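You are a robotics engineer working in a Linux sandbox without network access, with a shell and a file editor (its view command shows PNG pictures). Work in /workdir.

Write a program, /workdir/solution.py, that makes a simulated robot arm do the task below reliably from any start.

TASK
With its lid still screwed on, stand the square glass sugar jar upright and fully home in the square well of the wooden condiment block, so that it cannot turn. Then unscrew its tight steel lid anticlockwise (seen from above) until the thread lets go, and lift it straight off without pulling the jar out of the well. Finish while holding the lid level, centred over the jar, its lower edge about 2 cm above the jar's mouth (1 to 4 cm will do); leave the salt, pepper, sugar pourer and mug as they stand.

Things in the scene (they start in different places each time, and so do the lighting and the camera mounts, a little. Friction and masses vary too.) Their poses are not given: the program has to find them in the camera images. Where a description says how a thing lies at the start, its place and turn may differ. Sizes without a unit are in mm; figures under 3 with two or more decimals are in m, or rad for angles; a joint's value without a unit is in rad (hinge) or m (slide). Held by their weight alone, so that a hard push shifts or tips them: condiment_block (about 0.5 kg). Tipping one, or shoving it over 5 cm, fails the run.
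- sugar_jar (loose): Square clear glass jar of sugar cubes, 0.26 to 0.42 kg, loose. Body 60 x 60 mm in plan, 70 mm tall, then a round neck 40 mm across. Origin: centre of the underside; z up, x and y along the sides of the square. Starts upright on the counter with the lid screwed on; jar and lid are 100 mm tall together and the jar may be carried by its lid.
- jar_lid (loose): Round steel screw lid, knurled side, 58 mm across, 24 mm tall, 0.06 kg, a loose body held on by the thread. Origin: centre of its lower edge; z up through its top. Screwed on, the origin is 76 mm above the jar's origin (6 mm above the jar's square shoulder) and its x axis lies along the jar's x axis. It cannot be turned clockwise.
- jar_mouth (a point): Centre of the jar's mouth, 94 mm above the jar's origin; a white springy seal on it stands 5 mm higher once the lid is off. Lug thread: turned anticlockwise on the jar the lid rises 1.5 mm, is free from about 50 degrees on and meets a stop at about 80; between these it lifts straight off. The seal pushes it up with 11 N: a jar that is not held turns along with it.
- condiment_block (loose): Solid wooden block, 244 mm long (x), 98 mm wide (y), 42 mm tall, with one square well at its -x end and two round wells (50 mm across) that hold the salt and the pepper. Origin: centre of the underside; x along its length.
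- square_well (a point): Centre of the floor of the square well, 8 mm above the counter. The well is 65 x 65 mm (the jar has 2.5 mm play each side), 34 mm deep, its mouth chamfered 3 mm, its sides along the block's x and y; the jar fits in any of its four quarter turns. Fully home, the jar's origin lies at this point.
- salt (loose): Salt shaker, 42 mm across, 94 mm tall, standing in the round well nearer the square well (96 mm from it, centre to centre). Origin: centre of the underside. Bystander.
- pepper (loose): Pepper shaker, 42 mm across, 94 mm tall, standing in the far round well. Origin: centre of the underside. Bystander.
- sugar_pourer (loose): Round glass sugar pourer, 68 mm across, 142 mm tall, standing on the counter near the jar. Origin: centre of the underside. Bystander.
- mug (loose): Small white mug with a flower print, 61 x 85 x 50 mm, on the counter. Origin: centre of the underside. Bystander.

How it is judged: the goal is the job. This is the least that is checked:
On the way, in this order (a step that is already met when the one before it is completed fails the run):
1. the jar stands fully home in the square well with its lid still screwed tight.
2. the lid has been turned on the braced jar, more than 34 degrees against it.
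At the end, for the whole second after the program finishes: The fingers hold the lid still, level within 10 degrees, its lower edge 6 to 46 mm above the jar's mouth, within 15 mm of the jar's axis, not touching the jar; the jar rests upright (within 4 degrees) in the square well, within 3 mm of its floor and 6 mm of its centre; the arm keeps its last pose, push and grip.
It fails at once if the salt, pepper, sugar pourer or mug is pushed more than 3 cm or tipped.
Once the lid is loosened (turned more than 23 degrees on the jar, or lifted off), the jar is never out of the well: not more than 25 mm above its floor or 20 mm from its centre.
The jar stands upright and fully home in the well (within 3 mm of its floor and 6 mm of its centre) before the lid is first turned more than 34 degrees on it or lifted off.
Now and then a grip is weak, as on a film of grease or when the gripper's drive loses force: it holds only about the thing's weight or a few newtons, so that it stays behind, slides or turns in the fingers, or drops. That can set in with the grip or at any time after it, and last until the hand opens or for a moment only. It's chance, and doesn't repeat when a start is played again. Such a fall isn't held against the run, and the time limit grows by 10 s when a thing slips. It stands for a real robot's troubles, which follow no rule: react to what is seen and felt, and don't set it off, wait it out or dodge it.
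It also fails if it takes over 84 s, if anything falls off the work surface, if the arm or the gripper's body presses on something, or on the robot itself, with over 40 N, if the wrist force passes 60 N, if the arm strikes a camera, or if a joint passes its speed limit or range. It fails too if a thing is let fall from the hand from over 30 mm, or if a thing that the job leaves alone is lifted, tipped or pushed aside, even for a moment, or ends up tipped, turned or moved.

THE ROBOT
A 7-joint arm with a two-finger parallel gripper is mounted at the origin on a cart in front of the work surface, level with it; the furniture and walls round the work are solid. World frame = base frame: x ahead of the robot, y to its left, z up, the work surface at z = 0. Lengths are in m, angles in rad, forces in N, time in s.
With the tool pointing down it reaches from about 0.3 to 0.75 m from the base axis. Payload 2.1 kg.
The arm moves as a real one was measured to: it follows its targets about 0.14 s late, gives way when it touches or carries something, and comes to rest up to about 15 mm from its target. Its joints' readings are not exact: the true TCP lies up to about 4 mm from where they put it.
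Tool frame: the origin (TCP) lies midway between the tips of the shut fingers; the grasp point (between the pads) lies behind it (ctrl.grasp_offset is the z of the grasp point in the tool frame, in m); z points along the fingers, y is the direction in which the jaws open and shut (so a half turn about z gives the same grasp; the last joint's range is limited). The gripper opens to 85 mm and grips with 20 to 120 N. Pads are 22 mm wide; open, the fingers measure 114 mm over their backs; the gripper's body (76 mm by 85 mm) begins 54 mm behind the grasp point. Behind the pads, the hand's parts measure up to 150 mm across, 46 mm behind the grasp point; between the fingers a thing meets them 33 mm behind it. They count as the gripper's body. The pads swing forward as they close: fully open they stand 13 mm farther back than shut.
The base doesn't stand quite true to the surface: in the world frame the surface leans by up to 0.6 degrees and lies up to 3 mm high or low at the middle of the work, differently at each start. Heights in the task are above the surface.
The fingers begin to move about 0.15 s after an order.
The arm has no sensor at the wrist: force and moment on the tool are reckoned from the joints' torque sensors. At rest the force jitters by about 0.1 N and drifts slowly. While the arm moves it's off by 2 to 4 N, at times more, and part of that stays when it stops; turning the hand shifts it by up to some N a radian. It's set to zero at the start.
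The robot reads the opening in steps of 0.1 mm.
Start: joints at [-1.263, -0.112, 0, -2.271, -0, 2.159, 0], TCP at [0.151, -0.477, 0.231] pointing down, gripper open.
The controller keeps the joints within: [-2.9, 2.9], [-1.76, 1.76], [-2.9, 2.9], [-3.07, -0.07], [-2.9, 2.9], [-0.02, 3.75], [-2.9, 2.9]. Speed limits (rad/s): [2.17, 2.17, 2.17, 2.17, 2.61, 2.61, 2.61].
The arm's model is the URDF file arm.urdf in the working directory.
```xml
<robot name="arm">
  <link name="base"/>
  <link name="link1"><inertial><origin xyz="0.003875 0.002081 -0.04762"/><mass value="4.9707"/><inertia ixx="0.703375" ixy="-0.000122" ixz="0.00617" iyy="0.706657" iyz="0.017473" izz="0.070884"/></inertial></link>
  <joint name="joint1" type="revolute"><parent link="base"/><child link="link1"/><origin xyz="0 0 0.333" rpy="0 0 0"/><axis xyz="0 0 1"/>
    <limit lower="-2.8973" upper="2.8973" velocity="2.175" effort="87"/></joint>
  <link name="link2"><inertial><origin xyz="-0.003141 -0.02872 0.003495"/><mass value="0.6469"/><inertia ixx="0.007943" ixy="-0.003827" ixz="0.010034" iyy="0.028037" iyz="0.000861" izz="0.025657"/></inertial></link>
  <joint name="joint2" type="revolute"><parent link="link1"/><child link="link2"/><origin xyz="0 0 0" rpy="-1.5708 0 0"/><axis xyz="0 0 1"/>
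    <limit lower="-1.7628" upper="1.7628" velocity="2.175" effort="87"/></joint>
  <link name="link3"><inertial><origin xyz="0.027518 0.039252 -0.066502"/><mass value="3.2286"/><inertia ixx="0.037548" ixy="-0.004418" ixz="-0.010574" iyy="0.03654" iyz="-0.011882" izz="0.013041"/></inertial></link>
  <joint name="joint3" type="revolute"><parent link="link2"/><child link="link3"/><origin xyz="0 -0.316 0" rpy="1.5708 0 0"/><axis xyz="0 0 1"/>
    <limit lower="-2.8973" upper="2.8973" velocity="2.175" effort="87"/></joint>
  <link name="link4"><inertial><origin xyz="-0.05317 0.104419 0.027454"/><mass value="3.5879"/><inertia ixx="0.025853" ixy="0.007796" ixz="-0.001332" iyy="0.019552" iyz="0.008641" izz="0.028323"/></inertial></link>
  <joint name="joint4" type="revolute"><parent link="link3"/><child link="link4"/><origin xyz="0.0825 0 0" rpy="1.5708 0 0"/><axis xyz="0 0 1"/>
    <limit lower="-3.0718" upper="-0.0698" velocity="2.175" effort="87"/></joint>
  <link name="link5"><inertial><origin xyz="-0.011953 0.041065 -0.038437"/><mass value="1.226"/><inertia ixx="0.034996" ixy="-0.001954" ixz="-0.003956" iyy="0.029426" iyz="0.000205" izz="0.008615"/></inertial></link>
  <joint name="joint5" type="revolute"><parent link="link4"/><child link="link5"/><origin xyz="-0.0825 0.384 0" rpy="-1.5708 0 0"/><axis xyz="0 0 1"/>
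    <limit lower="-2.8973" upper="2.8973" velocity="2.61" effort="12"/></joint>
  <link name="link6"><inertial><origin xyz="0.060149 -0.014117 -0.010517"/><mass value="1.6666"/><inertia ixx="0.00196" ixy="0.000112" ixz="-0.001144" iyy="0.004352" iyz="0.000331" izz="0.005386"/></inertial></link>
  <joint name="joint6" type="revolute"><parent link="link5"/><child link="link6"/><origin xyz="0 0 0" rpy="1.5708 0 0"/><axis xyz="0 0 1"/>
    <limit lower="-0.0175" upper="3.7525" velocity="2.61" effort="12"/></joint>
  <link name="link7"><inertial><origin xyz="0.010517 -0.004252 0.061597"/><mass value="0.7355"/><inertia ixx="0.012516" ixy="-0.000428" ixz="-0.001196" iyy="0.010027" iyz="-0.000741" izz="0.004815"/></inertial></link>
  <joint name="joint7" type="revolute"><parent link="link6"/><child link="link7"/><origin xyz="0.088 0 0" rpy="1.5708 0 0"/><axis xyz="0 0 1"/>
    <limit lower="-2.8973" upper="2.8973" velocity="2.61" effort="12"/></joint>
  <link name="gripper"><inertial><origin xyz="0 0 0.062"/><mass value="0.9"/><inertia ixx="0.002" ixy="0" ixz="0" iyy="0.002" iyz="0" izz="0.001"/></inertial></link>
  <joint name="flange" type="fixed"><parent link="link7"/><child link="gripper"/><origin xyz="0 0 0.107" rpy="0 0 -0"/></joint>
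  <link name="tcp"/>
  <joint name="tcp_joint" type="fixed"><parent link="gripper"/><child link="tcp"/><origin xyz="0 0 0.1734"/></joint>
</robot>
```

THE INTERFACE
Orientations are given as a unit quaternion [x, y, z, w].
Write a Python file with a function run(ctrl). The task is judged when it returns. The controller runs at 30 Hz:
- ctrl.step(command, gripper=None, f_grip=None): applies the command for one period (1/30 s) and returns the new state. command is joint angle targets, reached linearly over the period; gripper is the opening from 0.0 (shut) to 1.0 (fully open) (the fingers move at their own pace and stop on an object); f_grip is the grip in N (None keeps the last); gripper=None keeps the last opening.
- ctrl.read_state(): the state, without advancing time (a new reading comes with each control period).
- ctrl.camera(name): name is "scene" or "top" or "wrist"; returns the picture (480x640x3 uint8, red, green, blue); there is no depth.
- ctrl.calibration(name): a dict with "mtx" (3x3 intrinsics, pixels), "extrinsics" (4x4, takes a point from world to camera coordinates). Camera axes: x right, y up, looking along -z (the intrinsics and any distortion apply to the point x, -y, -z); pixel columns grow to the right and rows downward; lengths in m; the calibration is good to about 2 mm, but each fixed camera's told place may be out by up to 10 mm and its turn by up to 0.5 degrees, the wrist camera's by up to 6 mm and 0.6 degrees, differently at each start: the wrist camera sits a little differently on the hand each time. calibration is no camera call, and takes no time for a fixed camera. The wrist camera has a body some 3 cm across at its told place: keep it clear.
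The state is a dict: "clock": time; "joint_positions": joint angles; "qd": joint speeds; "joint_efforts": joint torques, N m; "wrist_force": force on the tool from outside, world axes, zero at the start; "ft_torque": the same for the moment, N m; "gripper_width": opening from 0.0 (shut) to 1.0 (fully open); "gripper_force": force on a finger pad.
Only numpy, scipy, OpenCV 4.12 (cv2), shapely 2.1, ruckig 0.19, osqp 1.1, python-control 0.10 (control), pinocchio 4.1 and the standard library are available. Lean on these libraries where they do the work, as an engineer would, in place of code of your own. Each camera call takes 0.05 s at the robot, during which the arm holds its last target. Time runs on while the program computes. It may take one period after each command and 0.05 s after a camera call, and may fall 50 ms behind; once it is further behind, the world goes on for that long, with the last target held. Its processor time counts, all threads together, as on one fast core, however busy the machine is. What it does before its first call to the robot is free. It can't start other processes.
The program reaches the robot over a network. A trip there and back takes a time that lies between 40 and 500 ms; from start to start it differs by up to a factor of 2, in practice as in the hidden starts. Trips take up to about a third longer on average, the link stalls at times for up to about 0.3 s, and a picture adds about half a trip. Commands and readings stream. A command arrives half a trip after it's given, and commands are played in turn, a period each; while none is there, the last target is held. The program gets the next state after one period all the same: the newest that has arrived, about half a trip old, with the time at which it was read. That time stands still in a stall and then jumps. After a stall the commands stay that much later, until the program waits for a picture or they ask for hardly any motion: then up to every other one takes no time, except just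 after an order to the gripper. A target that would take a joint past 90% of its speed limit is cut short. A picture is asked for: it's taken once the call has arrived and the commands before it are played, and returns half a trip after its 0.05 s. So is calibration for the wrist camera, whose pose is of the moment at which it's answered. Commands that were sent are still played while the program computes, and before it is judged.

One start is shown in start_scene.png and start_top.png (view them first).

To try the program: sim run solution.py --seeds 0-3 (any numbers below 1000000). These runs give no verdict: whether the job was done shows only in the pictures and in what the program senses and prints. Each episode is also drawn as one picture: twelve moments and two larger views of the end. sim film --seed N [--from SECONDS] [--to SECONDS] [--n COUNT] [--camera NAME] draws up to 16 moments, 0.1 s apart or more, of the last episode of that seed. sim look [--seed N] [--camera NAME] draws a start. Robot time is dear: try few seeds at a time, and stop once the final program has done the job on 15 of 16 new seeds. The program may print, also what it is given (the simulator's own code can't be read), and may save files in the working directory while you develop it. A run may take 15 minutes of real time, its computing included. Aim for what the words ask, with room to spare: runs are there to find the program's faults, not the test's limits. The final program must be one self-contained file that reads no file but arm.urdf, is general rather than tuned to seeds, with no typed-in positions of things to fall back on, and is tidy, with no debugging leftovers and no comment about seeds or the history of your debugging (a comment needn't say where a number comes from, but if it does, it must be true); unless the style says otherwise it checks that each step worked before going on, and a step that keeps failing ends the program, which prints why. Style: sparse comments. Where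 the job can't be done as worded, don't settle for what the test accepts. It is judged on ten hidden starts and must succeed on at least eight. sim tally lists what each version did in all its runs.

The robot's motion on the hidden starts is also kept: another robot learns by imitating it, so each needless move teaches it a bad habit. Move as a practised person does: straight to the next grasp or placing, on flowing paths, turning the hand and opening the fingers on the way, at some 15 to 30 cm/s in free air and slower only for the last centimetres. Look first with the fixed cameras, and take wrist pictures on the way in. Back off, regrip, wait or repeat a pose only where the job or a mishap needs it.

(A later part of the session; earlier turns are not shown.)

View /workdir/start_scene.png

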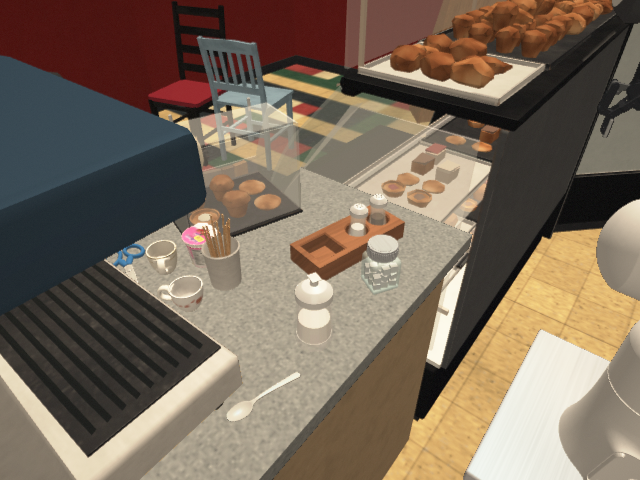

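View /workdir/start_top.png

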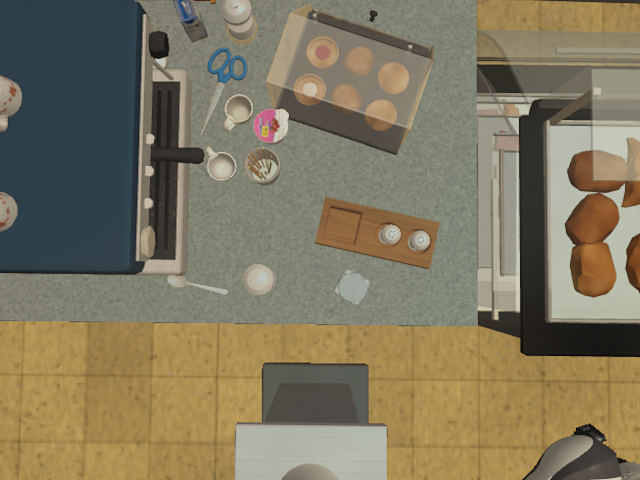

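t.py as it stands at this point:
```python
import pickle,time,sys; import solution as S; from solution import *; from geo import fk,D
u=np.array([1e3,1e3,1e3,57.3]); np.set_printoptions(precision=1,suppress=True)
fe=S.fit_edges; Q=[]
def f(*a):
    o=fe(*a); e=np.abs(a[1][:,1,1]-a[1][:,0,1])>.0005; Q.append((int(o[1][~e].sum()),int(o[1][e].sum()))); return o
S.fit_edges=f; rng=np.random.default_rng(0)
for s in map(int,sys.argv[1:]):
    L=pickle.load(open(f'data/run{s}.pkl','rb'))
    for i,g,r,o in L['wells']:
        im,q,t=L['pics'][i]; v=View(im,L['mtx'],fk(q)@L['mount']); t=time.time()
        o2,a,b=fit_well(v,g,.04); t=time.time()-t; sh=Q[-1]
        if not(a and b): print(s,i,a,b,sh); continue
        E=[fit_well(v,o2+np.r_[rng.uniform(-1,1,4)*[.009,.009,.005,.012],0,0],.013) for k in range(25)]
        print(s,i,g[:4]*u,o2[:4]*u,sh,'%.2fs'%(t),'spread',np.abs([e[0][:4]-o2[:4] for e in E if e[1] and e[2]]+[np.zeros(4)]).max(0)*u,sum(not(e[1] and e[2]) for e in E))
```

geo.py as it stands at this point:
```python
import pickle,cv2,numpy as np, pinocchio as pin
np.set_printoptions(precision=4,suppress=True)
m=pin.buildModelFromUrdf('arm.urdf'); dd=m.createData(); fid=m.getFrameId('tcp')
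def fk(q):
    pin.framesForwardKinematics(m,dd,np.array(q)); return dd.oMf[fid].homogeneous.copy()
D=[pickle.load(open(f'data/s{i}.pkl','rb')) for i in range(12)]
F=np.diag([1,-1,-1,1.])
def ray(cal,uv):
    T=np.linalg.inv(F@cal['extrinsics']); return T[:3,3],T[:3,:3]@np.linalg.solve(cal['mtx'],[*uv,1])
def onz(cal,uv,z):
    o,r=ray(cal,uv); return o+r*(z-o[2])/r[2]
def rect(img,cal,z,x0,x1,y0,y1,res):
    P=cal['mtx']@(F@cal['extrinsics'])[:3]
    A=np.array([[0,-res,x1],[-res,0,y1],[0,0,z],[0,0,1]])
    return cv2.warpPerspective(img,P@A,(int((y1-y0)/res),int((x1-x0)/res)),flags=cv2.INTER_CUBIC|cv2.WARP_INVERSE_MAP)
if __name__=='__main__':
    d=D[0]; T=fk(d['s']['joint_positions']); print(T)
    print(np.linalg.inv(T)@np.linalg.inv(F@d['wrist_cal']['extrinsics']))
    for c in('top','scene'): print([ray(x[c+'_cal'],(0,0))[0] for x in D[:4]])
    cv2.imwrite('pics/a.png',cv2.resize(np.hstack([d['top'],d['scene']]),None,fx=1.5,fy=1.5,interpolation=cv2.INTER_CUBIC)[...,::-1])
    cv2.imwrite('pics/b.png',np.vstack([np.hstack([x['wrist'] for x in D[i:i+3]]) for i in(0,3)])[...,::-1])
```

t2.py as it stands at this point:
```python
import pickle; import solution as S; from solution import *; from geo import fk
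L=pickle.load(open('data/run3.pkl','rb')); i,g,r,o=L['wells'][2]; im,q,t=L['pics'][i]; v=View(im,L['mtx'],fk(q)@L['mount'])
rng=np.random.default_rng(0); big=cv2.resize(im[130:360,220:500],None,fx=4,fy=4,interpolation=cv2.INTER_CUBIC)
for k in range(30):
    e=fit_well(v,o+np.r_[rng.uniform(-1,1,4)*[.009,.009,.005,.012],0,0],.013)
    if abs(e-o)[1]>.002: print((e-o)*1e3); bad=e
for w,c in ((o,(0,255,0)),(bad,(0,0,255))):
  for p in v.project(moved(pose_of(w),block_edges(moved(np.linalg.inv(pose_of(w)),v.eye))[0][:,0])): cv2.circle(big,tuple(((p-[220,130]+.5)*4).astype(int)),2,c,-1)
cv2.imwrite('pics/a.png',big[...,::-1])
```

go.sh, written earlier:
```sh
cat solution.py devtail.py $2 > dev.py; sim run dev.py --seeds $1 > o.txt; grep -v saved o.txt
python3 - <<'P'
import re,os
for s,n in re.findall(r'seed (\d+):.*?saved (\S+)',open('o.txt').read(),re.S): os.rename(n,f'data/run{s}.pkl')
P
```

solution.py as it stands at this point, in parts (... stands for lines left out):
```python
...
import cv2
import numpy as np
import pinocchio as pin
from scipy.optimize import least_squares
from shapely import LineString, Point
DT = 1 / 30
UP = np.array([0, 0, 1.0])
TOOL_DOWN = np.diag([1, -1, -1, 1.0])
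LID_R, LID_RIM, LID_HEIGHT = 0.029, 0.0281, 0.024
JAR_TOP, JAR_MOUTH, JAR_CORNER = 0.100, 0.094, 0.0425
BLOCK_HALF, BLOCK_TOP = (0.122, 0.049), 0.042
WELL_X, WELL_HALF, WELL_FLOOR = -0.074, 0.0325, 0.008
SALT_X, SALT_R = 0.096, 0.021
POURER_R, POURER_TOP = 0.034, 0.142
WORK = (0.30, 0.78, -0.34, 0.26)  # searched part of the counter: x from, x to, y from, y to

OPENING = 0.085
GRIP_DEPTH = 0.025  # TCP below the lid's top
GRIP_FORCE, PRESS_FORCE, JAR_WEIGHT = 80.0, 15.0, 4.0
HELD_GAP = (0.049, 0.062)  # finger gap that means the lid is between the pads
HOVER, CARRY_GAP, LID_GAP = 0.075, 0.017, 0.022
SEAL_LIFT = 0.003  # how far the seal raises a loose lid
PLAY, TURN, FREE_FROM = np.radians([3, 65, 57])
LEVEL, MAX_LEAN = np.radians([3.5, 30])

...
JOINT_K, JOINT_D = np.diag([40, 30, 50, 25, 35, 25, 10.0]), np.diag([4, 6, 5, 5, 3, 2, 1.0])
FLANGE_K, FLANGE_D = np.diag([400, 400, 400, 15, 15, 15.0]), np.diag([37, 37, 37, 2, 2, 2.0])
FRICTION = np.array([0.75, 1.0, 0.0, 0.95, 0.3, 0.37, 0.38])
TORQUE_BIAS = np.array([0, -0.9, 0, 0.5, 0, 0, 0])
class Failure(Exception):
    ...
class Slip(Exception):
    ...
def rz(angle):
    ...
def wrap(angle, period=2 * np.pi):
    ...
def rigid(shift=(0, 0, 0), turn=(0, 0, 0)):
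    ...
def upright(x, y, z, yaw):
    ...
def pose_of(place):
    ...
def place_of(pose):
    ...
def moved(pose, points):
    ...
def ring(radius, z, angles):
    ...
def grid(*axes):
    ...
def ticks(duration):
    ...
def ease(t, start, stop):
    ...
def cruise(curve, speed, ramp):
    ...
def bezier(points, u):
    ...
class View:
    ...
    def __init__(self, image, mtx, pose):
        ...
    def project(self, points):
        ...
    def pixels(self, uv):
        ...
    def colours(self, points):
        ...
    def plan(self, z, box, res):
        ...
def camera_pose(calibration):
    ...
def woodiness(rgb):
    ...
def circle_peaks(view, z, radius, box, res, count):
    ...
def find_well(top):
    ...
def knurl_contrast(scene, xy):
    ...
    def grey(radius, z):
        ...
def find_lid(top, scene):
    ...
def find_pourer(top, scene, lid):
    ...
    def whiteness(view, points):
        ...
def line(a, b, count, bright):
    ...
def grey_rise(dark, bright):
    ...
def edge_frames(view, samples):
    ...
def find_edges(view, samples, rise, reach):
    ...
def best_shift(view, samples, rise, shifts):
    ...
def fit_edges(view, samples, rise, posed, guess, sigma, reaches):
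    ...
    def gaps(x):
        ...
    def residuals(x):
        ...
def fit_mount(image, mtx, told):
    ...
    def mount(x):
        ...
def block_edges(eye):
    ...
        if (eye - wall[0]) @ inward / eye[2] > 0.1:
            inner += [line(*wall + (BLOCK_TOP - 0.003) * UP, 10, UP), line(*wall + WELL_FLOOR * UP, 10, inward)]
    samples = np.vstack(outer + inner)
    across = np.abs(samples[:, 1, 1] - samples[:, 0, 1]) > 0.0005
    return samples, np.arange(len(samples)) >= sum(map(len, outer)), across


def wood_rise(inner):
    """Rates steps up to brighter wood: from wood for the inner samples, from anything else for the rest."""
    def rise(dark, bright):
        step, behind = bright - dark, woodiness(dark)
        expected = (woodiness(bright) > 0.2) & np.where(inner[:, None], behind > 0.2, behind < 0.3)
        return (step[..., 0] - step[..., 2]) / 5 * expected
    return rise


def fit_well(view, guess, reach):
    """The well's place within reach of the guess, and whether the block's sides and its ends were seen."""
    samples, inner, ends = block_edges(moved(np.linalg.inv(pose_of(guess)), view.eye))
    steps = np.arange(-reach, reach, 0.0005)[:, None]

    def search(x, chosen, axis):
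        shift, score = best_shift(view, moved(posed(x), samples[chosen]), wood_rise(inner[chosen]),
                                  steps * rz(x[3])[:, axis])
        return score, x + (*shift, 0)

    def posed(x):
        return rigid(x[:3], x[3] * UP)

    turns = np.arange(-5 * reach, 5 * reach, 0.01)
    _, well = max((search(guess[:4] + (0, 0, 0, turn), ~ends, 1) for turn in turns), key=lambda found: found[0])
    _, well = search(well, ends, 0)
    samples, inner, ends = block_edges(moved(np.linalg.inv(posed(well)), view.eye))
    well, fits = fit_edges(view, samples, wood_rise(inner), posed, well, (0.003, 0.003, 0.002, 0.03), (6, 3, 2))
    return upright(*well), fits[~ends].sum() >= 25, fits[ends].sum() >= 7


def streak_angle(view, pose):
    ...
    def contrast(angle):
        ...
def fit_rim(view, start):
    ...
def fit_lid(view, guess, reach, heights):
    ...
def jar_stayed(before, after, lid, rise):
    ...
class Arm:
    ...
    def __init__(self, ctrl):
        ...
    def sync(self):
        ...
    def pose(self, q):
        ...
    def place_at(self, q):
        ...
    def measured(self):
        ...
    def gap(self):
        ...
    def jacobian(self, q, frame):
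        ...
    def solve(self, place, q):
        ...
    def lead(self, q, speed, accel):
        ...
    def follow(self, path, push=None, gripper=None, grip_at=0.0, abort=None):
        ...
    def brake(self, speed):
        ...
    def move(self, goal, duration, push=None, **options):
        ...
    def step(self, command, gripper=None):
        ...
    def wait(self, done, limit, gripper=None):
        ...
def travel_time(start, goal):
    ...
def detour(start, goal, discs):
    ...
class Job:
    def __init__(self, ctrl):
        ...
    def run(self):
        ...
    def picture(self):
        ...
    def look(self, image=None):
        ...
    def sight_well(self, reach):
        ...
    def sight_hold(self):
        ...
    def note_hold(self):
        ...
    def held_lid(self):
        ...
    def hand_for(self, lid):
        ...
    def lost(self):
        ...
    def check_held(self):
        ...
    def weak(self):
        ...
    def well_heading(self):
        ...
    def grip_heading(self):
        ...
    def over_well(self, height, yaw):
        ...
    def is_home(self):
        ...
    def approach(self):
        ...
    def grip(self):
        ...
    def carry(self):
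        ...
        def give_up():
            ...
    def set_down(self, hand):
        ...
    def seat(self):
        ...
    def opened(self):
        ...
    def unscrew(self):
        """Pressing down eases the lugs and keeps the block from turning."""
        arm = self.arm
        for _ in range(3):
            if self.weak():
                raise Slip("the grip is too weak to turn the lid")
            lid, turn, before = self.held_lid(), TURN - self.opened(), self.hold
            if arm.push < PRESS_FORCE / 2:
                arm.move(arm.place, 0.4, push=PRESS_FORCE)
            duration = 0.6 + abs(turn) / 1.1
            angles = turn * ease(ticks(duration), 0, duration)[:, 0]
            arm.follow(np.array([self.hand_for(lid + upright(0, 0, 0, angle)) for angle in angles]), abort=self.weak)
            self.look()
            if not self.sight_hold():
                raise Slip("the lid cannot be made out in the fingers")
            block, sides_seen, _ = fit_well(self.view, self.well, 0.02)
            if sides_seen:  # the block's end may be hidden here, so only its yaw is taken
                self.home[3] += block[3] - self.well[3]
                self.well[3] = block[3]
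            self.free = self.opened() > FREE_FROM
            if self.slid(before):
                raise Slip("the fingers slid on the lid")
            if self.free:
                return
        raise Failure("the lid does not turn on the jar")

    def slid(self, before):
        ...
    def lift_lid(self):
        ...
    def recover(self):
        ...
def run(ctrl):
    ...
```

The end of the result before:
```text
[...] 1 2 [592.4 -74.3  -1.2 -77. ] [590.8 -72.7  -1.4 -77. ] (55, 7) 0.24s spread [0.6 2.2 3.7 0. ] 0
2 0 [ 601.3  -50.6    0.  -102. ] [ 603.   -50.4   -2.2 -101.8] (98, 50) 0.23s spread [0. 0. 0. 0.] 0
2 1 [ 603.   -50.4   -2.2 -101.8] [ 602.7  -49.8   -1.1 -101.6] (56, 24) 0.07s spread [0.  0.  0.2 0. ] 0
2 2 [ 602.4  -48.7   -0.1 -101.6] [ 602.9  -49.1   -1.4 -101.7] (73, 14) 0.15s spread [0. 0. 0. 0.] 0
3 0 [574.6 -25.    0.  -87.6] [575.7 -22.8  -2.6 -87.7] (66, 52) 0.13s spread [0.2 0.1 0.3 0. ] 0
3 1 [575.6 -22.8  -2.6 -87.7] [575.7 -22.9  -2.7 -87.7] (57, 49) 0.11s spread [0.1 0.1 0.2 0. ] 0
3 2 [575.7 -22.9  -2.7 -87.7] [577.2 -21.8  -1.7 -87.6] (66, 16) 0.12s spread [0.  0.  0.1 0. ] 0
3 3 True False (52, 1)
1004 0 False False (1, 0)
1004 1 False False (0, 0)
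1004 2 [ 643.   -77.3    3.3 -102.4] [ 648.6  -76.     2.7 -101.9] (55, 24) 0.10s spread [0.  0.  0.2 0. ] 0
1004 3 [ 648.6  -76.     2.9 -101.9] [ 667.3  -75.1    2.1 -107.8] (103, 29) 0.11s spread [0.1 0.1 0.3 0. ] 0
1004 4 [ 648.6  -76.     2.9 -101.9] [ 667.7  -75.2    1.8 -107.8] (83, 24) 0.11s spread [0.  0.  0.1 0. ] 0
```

```bash
cd /workdir; cat > ed.py <<'E'
s=open('solution.py').read()
def rep(a,b):
    global s
    assert s.count(a)==1,(s.count(a),a); s=s.replace(a,b)
rep("def wood_rise(inner):","def wood_rise(inner, counter):")
rep("step, behind = bright - dark, woodiness(dark)","step, behind = bright - dark, woodiness(dark) - counter")
rep("(woodiness(bright) > 0.2) & np.where(inner[:, None], behind > 0.2, behind < 0.3)","(woodiness(bright) - counter > 0.16) & np.where(inner[:, None], behind > 0.16, behind < 0.25)")
rep("wood_rise(inner[chosen]),","wood_rise(inner[chosen], counter),")
rep('''wood_rise(inner), posed, well, (0.003, 0.003, 0.002, 0.03), (6, 3, 2))''','''wood_rise(inner, counter), posed, well,
                           (0.003, 0.003, 0.002, 0.03), (6, 3, 2))''')
rep('''    steps = np.arange(-reach, reach, 0.0005)[:, None]
''','''    steps = np.arange(-reach, reach, 0.0005)[:, None]
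    counter = np.percentile(woodiness(view.image[:320:8, ::8]), 25)
''')
rep("fit_well(self.view, self.well, 0.02)","fit_well(self.view, self.well, 0.03)")
open('solution.py','w').write(s)
E
python3 ed.py; python3 t.py 1 2 3 1004; sed 's/__PLAN__/dict(unscrew=(22,34),lift_lid=(27,35))/' inj.py > i1.py; bash go.sh 5 i1.py; python3 show.py 5
```

View /workdir/pics/a.png

View /workdir/pics/b.png

```text
1 0 False False (9, 5)
1 1 [588.8 -73.9   0.  -77.1] [592.4 -74.3  -1.1 -77. ] (84, 26) 0.12s spread [0.  0.  0.1 0. ] 0
1 2 [592.4 -74.3  -1.2 -77. ] [590.8 -72.7  -1.4 -77. ] (55, 7) 0.11s spread [0.6 2.1 3.7 0. ] 0
2 0 [ 601.3  -50.6    0.  -102. ] [ 603.   -50.4   -2.2 -101.8] (98, 50) 0.12s spread [0. 0. 0. 0.] 0
2 1 [ 603.   -50.4   -2.2 -101.8] [ 602.7  -49.8   -1.1 -101.6] (56, 24) 0.11s spread [0.  0.  0.2 0. ] 0
2 2 [ 602.4  -48.7   -0.1 -101.6] [ 602.9  -49.1   -1.4 -101.7] (74, 14) 0.13s spread [0. 0. 0. 0.] 0
3 0 [574.6 -25.    0.  -87.6] [575.6 -22.8  -2.6 -87.7] (61, 52) 0.12s spread [0.2 0.1 0.3 0. ] 0
3 1 [575.6 -22.8  -2.6 -87.7] [575.7 -22.9  -2.7 -87.7] (57, 49) 0.12s spread [0.1 0.1 0.3 0. ] 0
3 2 [575.7 -22.9  -2.7 -87.7] [577.2 -21.8  -1.7 -87.6] (66, 16) 0.13s spread [0.  0.  0.1 0. ] 0
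3 3 True False (52, 1)
1004 0 False False (0, 1)
1004 1 False False (0, 0)
1004 2 [ 643.   -77.3    3.3 -102.4] [ 648.6  -76.     2.9 -101.9] (57, 24) 0.10s spread [0.  0.  0.1 0. ] 0
1004 3 [ 648.6  -76.     2.9 -101.9] [ 667.2  -75.     2.6 -107.8] (104, 37) 0.09s spread [0.  0.  0.1 0. ] 0
1004 4 [ 648.6  -76.     2.9 -101.9] [ 667.6  -75.2    2.3 -107.8] (83, 24) 0.10s spread [0.  0.  0.1 0. ] 0
seed 5: ran (22.6 s, 0.35 s of it while the program computed)
  peaks (forces smoothed over 0.04 s; joint_speed as a share of its limit): {'wrist_N': 15.87, 'joint_speed': 0.5}
  printed:
    approach  t=4.6 lid [445.3 -83.8  98.7  27.9   0.    0. ] well [576.6 -27.1  -3.5 -96.4   0.    0. ] held None F [-0.1 -2.   0.7] open None
    grip      t=6.5 lid [445.3 -83.8  98.7  27.9   0.    0. ] well [576.6 -27.1  -3.5 -96.4   0.    0. ] held [-1.   0.  23.2 77.7 -0.1  0.1] F [0.8 0.3 2.4] open None
    seat      t=10.9 lid [576.7 -27.1 107.2  -6.1   0.    0. ] well [575.7 -27.7  -1.5 -96.2   0.    0. ] held [ 0.  -0.  23.1 77.5 -0.2 -0. ] F [ 3.7  1.3 11. ] open -2.9
    unscrew   t=12.8 lid [574.6 -27.2 108.7  37.2   0.    0. ] well [575.7 -27.7  -1.5 -95.3   0.    0. ] held [-3.4 -0.  35.3 56.8  0.1 -0.5] F [ 0.8 -3.4  9.1] open 39.5
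    gripping again: the fingers slid on the lid
    recover   t=14.7 lid [575.1 -27.5 108.7  37.1   0.    0. ] well [575.7 -27.7  -1.5 -95.3   0.    0. ] held [-3.4 -0.  35.3 56.8  0.1 -0.5] F [-0.  -1.3 -1.2] open 39.4
    grip      t=15.9 lid [575.1 -27.5 108.7  37.1   0.    0. ] well [575.7 -27.7  -1.5 -95.3   0.    0. ] held [ 0.2  0.  26.3 87.7  0.1 -0.2] F [-0.5  0.2 -3.4] open 39.4
    unscrew   t=17.8 lid [574.  -26.6 105.9  62.4   0.    0. ] well [575.7 -27.7  -1.5 -95.3   0.    0. ] held [-0.1 -0.1 27.  87.3  0.1 -0.6] F [-0.1 -2.  10. ] open 64.8
    lift_lid  t=19.7 lid [576.8 -26.7 105.9  62.4   0.    0. ] well [575.7 -27.7  -1.5 -95.3   0.    0. ] held [-0.1 -0.1 27.  87.3  0.1 -0.6] F [ 1.3 -2.2  0.3] open 64.8
    gripping again: the lid left the fingers
    recover   t=21.0 lid [576.8 -26.7 105.9  62.4   0.    0. ] well [575.7 -27.7  -1.5 -95.3   0.    0. ] held [-0.1 -0.1 27.  87.3  0.1 -0.6] F [-0.  -3.1  1.7] open 64.8
    stopped: after the slip the lid is not to be seen face up; it or the jar may have fallen over
    err [0.5 0.3 0.2] [ 1.3 -0.3  1.8] [1.8 0.8 1.3] [1.  0.7 0.7] [  0.8  -1.3 -10.6] [ 2.3  0.8 -2.2] [ 0.6  1.  -1.3] [-1.7  0.2 -3.4] [ 2.6  0.3 -0.7] [ 0.6 -0.8 -1.3]
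    fits M1.00 L0.98 c9 W0.71 11 L0.89 c11 W0.36 11 L0.82 c11 W0.38 11 L0.94 c10 L0.86 c10 W0.39 11 L0.29 T0.33 L0.32 T0.35 L0.11 T0.09 L0.32 T0.30 L0.10 T0.11
seed 5 drawn, picture: /workdir/pics/film_20_5.png
1 run
```

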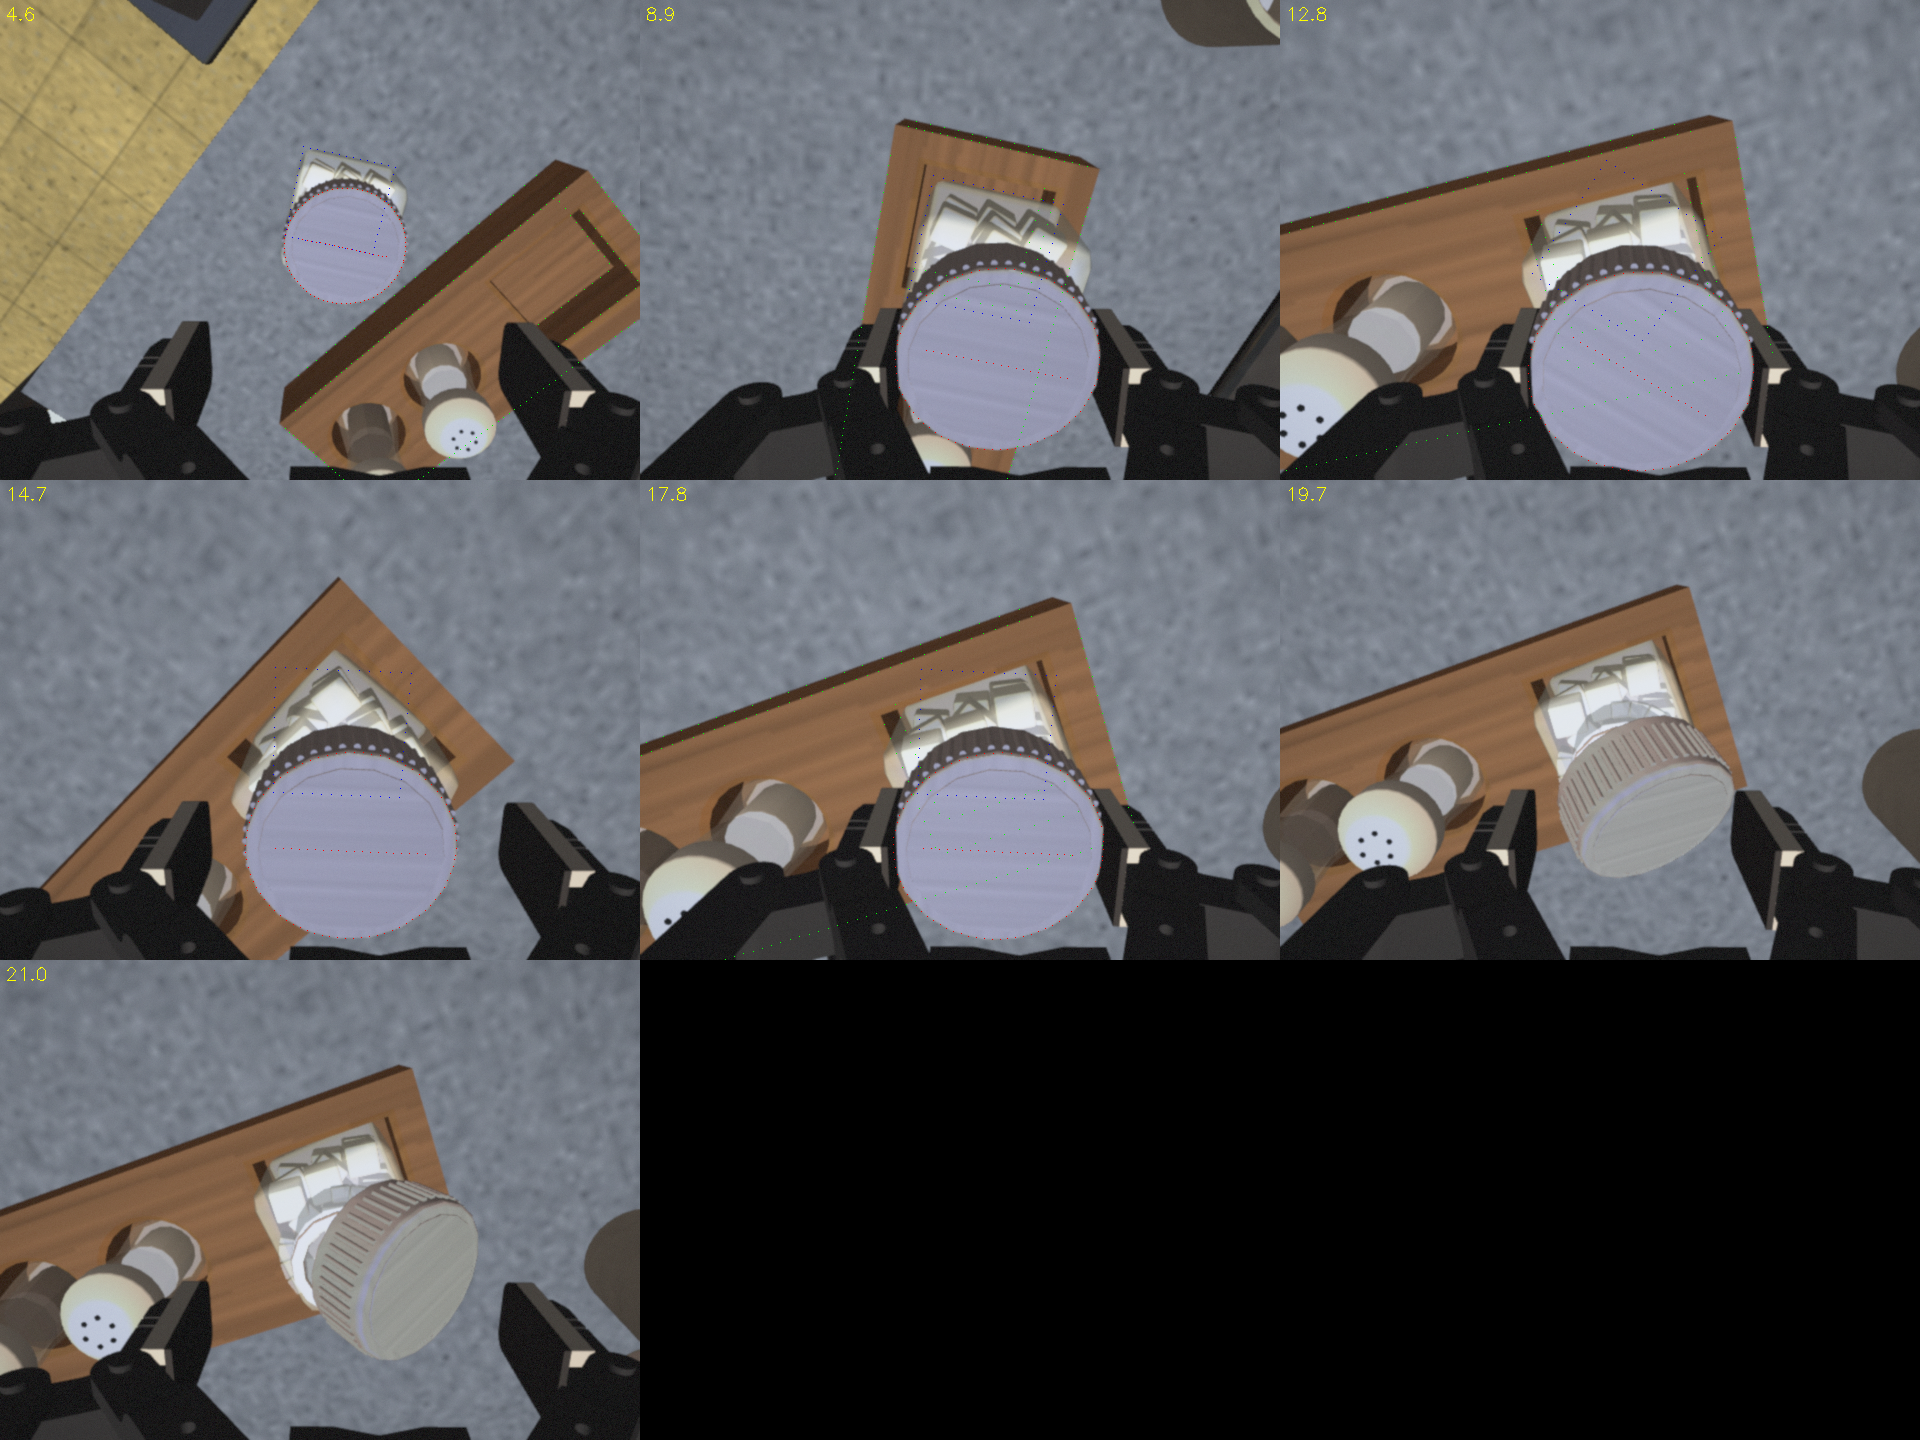

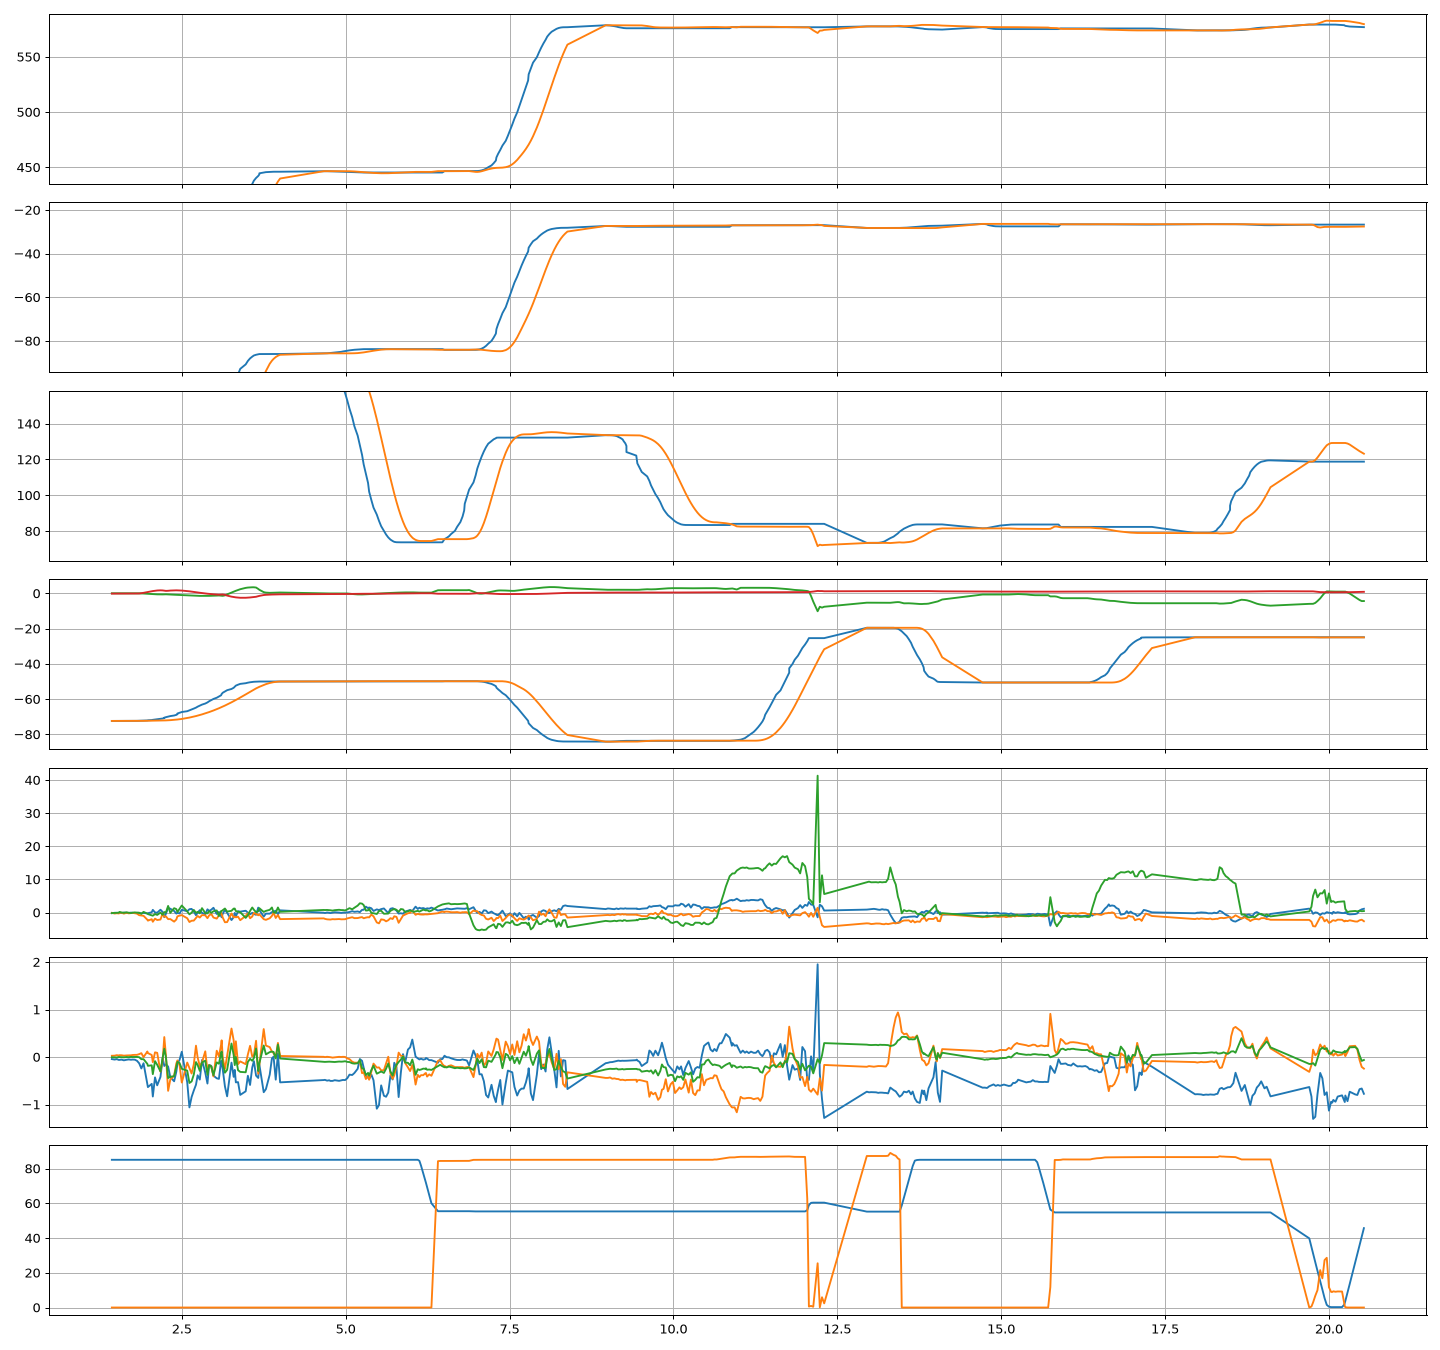

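```bash
cd /workdir; cat > t2.py <<'E'
import pickle,sys; from solution import *; from geo import fk,m,dd
np.set_printoptions(precision=2,suppress=True,linewidth=170)
g=m.getFrameId('gripper')
for s in sys.argv[1:]:
    L=pickle.load(open(f'data/run{s}.pkl','rb')); S=L['steps']; t=np.array([x[2]['clock'] for x in S])
    for im,q,tp in L['pics']:
        i=np.searchsorted(t,tp-.05)-1; qr,c,_,push,_=S[i]
        J=pin.computeFrameJacobian(m,dd,q,g,pin.LOCAL_WORLD_ALIGNED); K=JOINT_K+J.T@FLANGE_K@J
        print(s,'%.1f'%tp,'push %.1f'%push,'dq',((qr-S[i-8][0])*1e3).round(0),'tau',K@(c-q)+push*J[2],'dqerr',((q-qr)*1e3).round(1))
E
python3 t2.py 0 1 2 3
```

```text
0 4.7 push 0.0 dq [ 0.  7.  0.  0. -0.  6.  0.] tau [ 0.54  0.18 -0.57  1.06  0.03  0.34  0.22] dqerr [-5.6 -1.8  7.5 -0.1  0.  -1.2 -0.5]
0 9.1 push -4.0 dq [  1.  20.   0.  29.  -0. -10. -10.] tau [ 0.45 -0.31 -0.07  1.14 -0.29 -0.29 -0.3 ] dqerr [ 0.3  5.2 -0.   6.3  2.7 -2.6 -2.5]
0 13.1 push 15.0 dq [  0.  -0.   0.  -0.   0.   0. -28.] tau [ 0.17 -1.51  0.05  0.81 -0.17  0.04 -0.31] dqerr [-0.5  3.4  0.  -0.4  3.9  2.4 -3.2]
0 15.0 push -0.6 dq [ 0. -6.  0.  2.  0. -8. -0.] tau [ 0.07 -2.53 -0.02  1.12 -0.03 -0.29 -0.03] dqerr [-0.   9.5  0.   9.5  3.  -2.  -2.5]
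1 5.0 push 0.0 dq [-1. 10.  0.  3. -0.  6. -1.] tau [-0.59 -0.27 -0.29  1.    0.02  0.26 -0.24] dqerr [-1.8  4.   3.1  4.   0.  -0.5 -0.4]
1 10.0 push -4.0 dq [-5.  4.  0.  6.  0. -2. -9.] tau [-1.33 -0.54 -0.13  1.45  0.2  -0.19 -0.28] dqerr [ 7.6  3.7 -5.1  2.2 -2.2 -1.3  1. ]
1 14.2 push 15.0 dq [ -0.  -0.   0.  -0.   0.   0. -29.] tau [-0.17 -1.58 -0.18  0.43  0.07  0.2  -0.31] dqerr [ 0.   3.7  0.8  1.3 -0.3  0.1 -0.5]
1 16.0 push -0.6 dq [ -0.  -8.   0.   3.  -0. -11.  -0.] tau [-0.54 -2.49 -0.1   1.1  -0.05 -0.29 -0.2 ] dqerr [ 0.7  9.4  0.   9.8  0.3 -2.3  0.5]
2 5.1 push 0.0 dq [ 1. 11.  0.  4. -0.  7.  1.] tau [ 0.51 -0.18 -0.32  1.06  0.02  0.29  0.19] dqerr [-2.9  2.7  4.   3.1  0.  -0.8 -0.7]
2 9.7 push -4.0 dq [ 2. 16.  0. 24. -0. -8. 19.] tau [ 0.48  0.2  -0.12  0.83 -0.27 -0.36  0.34] dqerr [ 0.7  2.3  0.   6.3  2.4 -3.3 -0.6]
2 14.1 push 15.0 dq [  0.   0.   0.   0.   0.  -0. -29.] tau [-0.02 -1.04 -0.04  1.27  0.23 -0.13 -0.31] dqerr [ 0.1  3.1  0.   0.5 -3.1  0.3 -0. ]
2 16.0 push -0.6 dq [  0.  -8.   0.   3.   0. -11.   0.] tau [ 0.11 -2.51  0.02  1.09  0.06 -0.29  0.01] dqerr [-0.1  9.4  0.   9.9 -0.3 -2.4  0. ]
3 5.5 push 0.0 dq [-0.  8.  0.  3. -0.  5. -0.] tau [-0.04 -0.36 -0.29  1.03  0.01  0.26 -0.23] dqerr [-2.   4.2  3.2  3.9 -0.  -0.4  0. ]
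3 10.5 push -0.0 dq [ 9. -8.  0. -9. -0.  1. 45.] tau [ 0.74 -2.44  0.26 -0.42 -0.15  0.3   0.31] dqerr [ 1.6  9.  -2.6  6.3 -0.4 -0.2  0.7]
3 15.3 push -4.0 dq [ -6.   9.   0.  14.   0.  -4. -35.] tau [-1.26 -0.31 -0.2   1.17  0.27 -0.27 -0.25] dqerr [ 6.   4.  -3.6  4.6 -2.2 -1.8 -1.4]
3 19.7 push 15.0 dq [  0.  -0.   0.  -0.   0.   0. -29.] tau [ 0.25 -1.89  0.04  0.06  0.06  0.2  -0.29] dqerr [-0.5  4.7 -0.   2.7 -0.1  0.8 -2.3]
3 21.6 push -0.6 dq [  0.  -9.   0.   2.  -0. -11.   0.] tau [ 0.4  -2.47  0.06  1.04 -0.06 -0.3   0.18] dqerr [-0.5  9.6  0.  10.   0.3 -2.4 -0.6]
```

```bash
cd /workdir; sed -i 's/^FRICTION = .*/FRICTION = np.array([0.6, 1.15, 0.0, 0.8, 0.3, 0.32, 0.33])/; s/^TORQUE_BIAS = .*/TORQUE_BIAS = np.array([0, -1.3, 0, 0.37, 0, 0, 0])/; s/80.0, 15.0, 4.0/80.0, 17.0, 4.0/' solution.py
cat > t3.py <<'E'
import pickle,sys; from solution import *; from geo import fk
np.set_printoptions(precision=1,suppress=True,linewidth=170)
for s,k in ((5,0),(5,3),(5,1),(1004,3),(3,1)):
    L=pickle.load(open(f'data/run{s}.pkl','rb')); l=[x for x in L['lids'] if x[0]==k][0][4]; im,q,t=L['pics'][k]
    for deg in (5,10,20,28):
        R=[]
        for a in np.arange(6)*np.pi/3:
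            lean=np.radians(deg)*np.array([np.cos(a),np.sin(a),0])
            v=View(im,L['mtx'],rigid(l[:3],lean)@rigid(-l[:3])@fk(q)@L['mount'])
            o=fit_lid(v,l,.03,l[2]+np.array([-.008,0,.008]))
            R.append('none' if o is None else '%.0fdeg/%.0fmm'%(np.degrees(np.linalg.norm(o[4:]-lean[:2])),1e3*np.linalg.norm(o[:3]-l[:3])))
        print(s,k,deg,*R)
E
python3 t3.py
```

```text
5 0 5 5deg/2mm 5deg/3mm 5deg/1mm 5deg/4mm 5deg/4mm 5deg/1mm
5 0 10 10deg/3mm 10deg/3mm 1deg/0mm 0deg/0mm 0deg/0mm 0deg/0mm
5 0 20 1deg/0mm 34deg/2mm 1deg/0mm 0deg/0mm 0deg/0mm 0deg/0mm
5 0 28 35deg/2mm 28deg/4mm 1deg/0mm 1deg/0mm 0deg/0mm 7deg/5mm
5 3 5 0deg/0mm 0deg/0mm 0deg/0mm 0deg/0mm 0deg/0mm 0deg/0mm
5 3 10 0deg/0mm 0deg/0mm 0deg/0mm 0deg/0mm 0deg/0mm 0deg/0mm
5 3 20 4deg/4mm 14deg/11mm 0deg/0mm 0deg/0mm 0deg/0mm 0deg/0mm
5 3 28 4deg/2mm 7deg/1mm 16deg/7mm none 5deg/2mm 16deg/6mm
5 1 5 1deg/0mm 1deg/0mm 1deg/0mm 1deg/0mm 1deg/0mm 1deg/0mm
5 1 10 2deg/4mm 1deg/0mm 1deg/0mm 1deg/0mm 1deg/0mm 2deg/4mm
5 1 20 2deg/4mm 2deg/3mm 1deg/0mm 1deg/1mm 1deg/0mm 1deg/0mm
5 1 28 4deg/2mm 4deg/2mm 15deg/12mm 28deg/33mm 1deg/0mm none
1004 3 5 5deg/2mm 5deg/4mm 5deg/2mm 5deg/5mm 5deg/8mm 5deg/0mm
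1004 3 10 1deg/1mm 1deg/1mm 1deg/1mm 1deg/0mm 1deg/0mm 1deg/1mm
1004 3 20 5deg/5mm 1deg/1mm 1deg/1mm 1deg/1mm 4deg/7mm 4deg/7mm
1004 3 28 7deg/2mm 28deg/3mm 1deg/1mm 1deg/1mm 6deg/7mm 1deg/1mm
3 1 5 5deg/2mm 5deg/3mm 5deg/1mm 2deg/1mm 2deg/1mm 5deg/1mm
3 1 10 10deg/3mm 10deg/5mm 2deg/2mm 2deg/1mm 2deg/1mm 2deg/2mm
3 1 20 3deg/2mm 20deg/6mm 12deg/2mm 2deg/1mm 2deg/1mm 2deg/2mm
3 1 28 26deg/3mm 28deg/5mm 13deg/2mm 2deg/2mm 2deg/1mm 11deg/2mm
```

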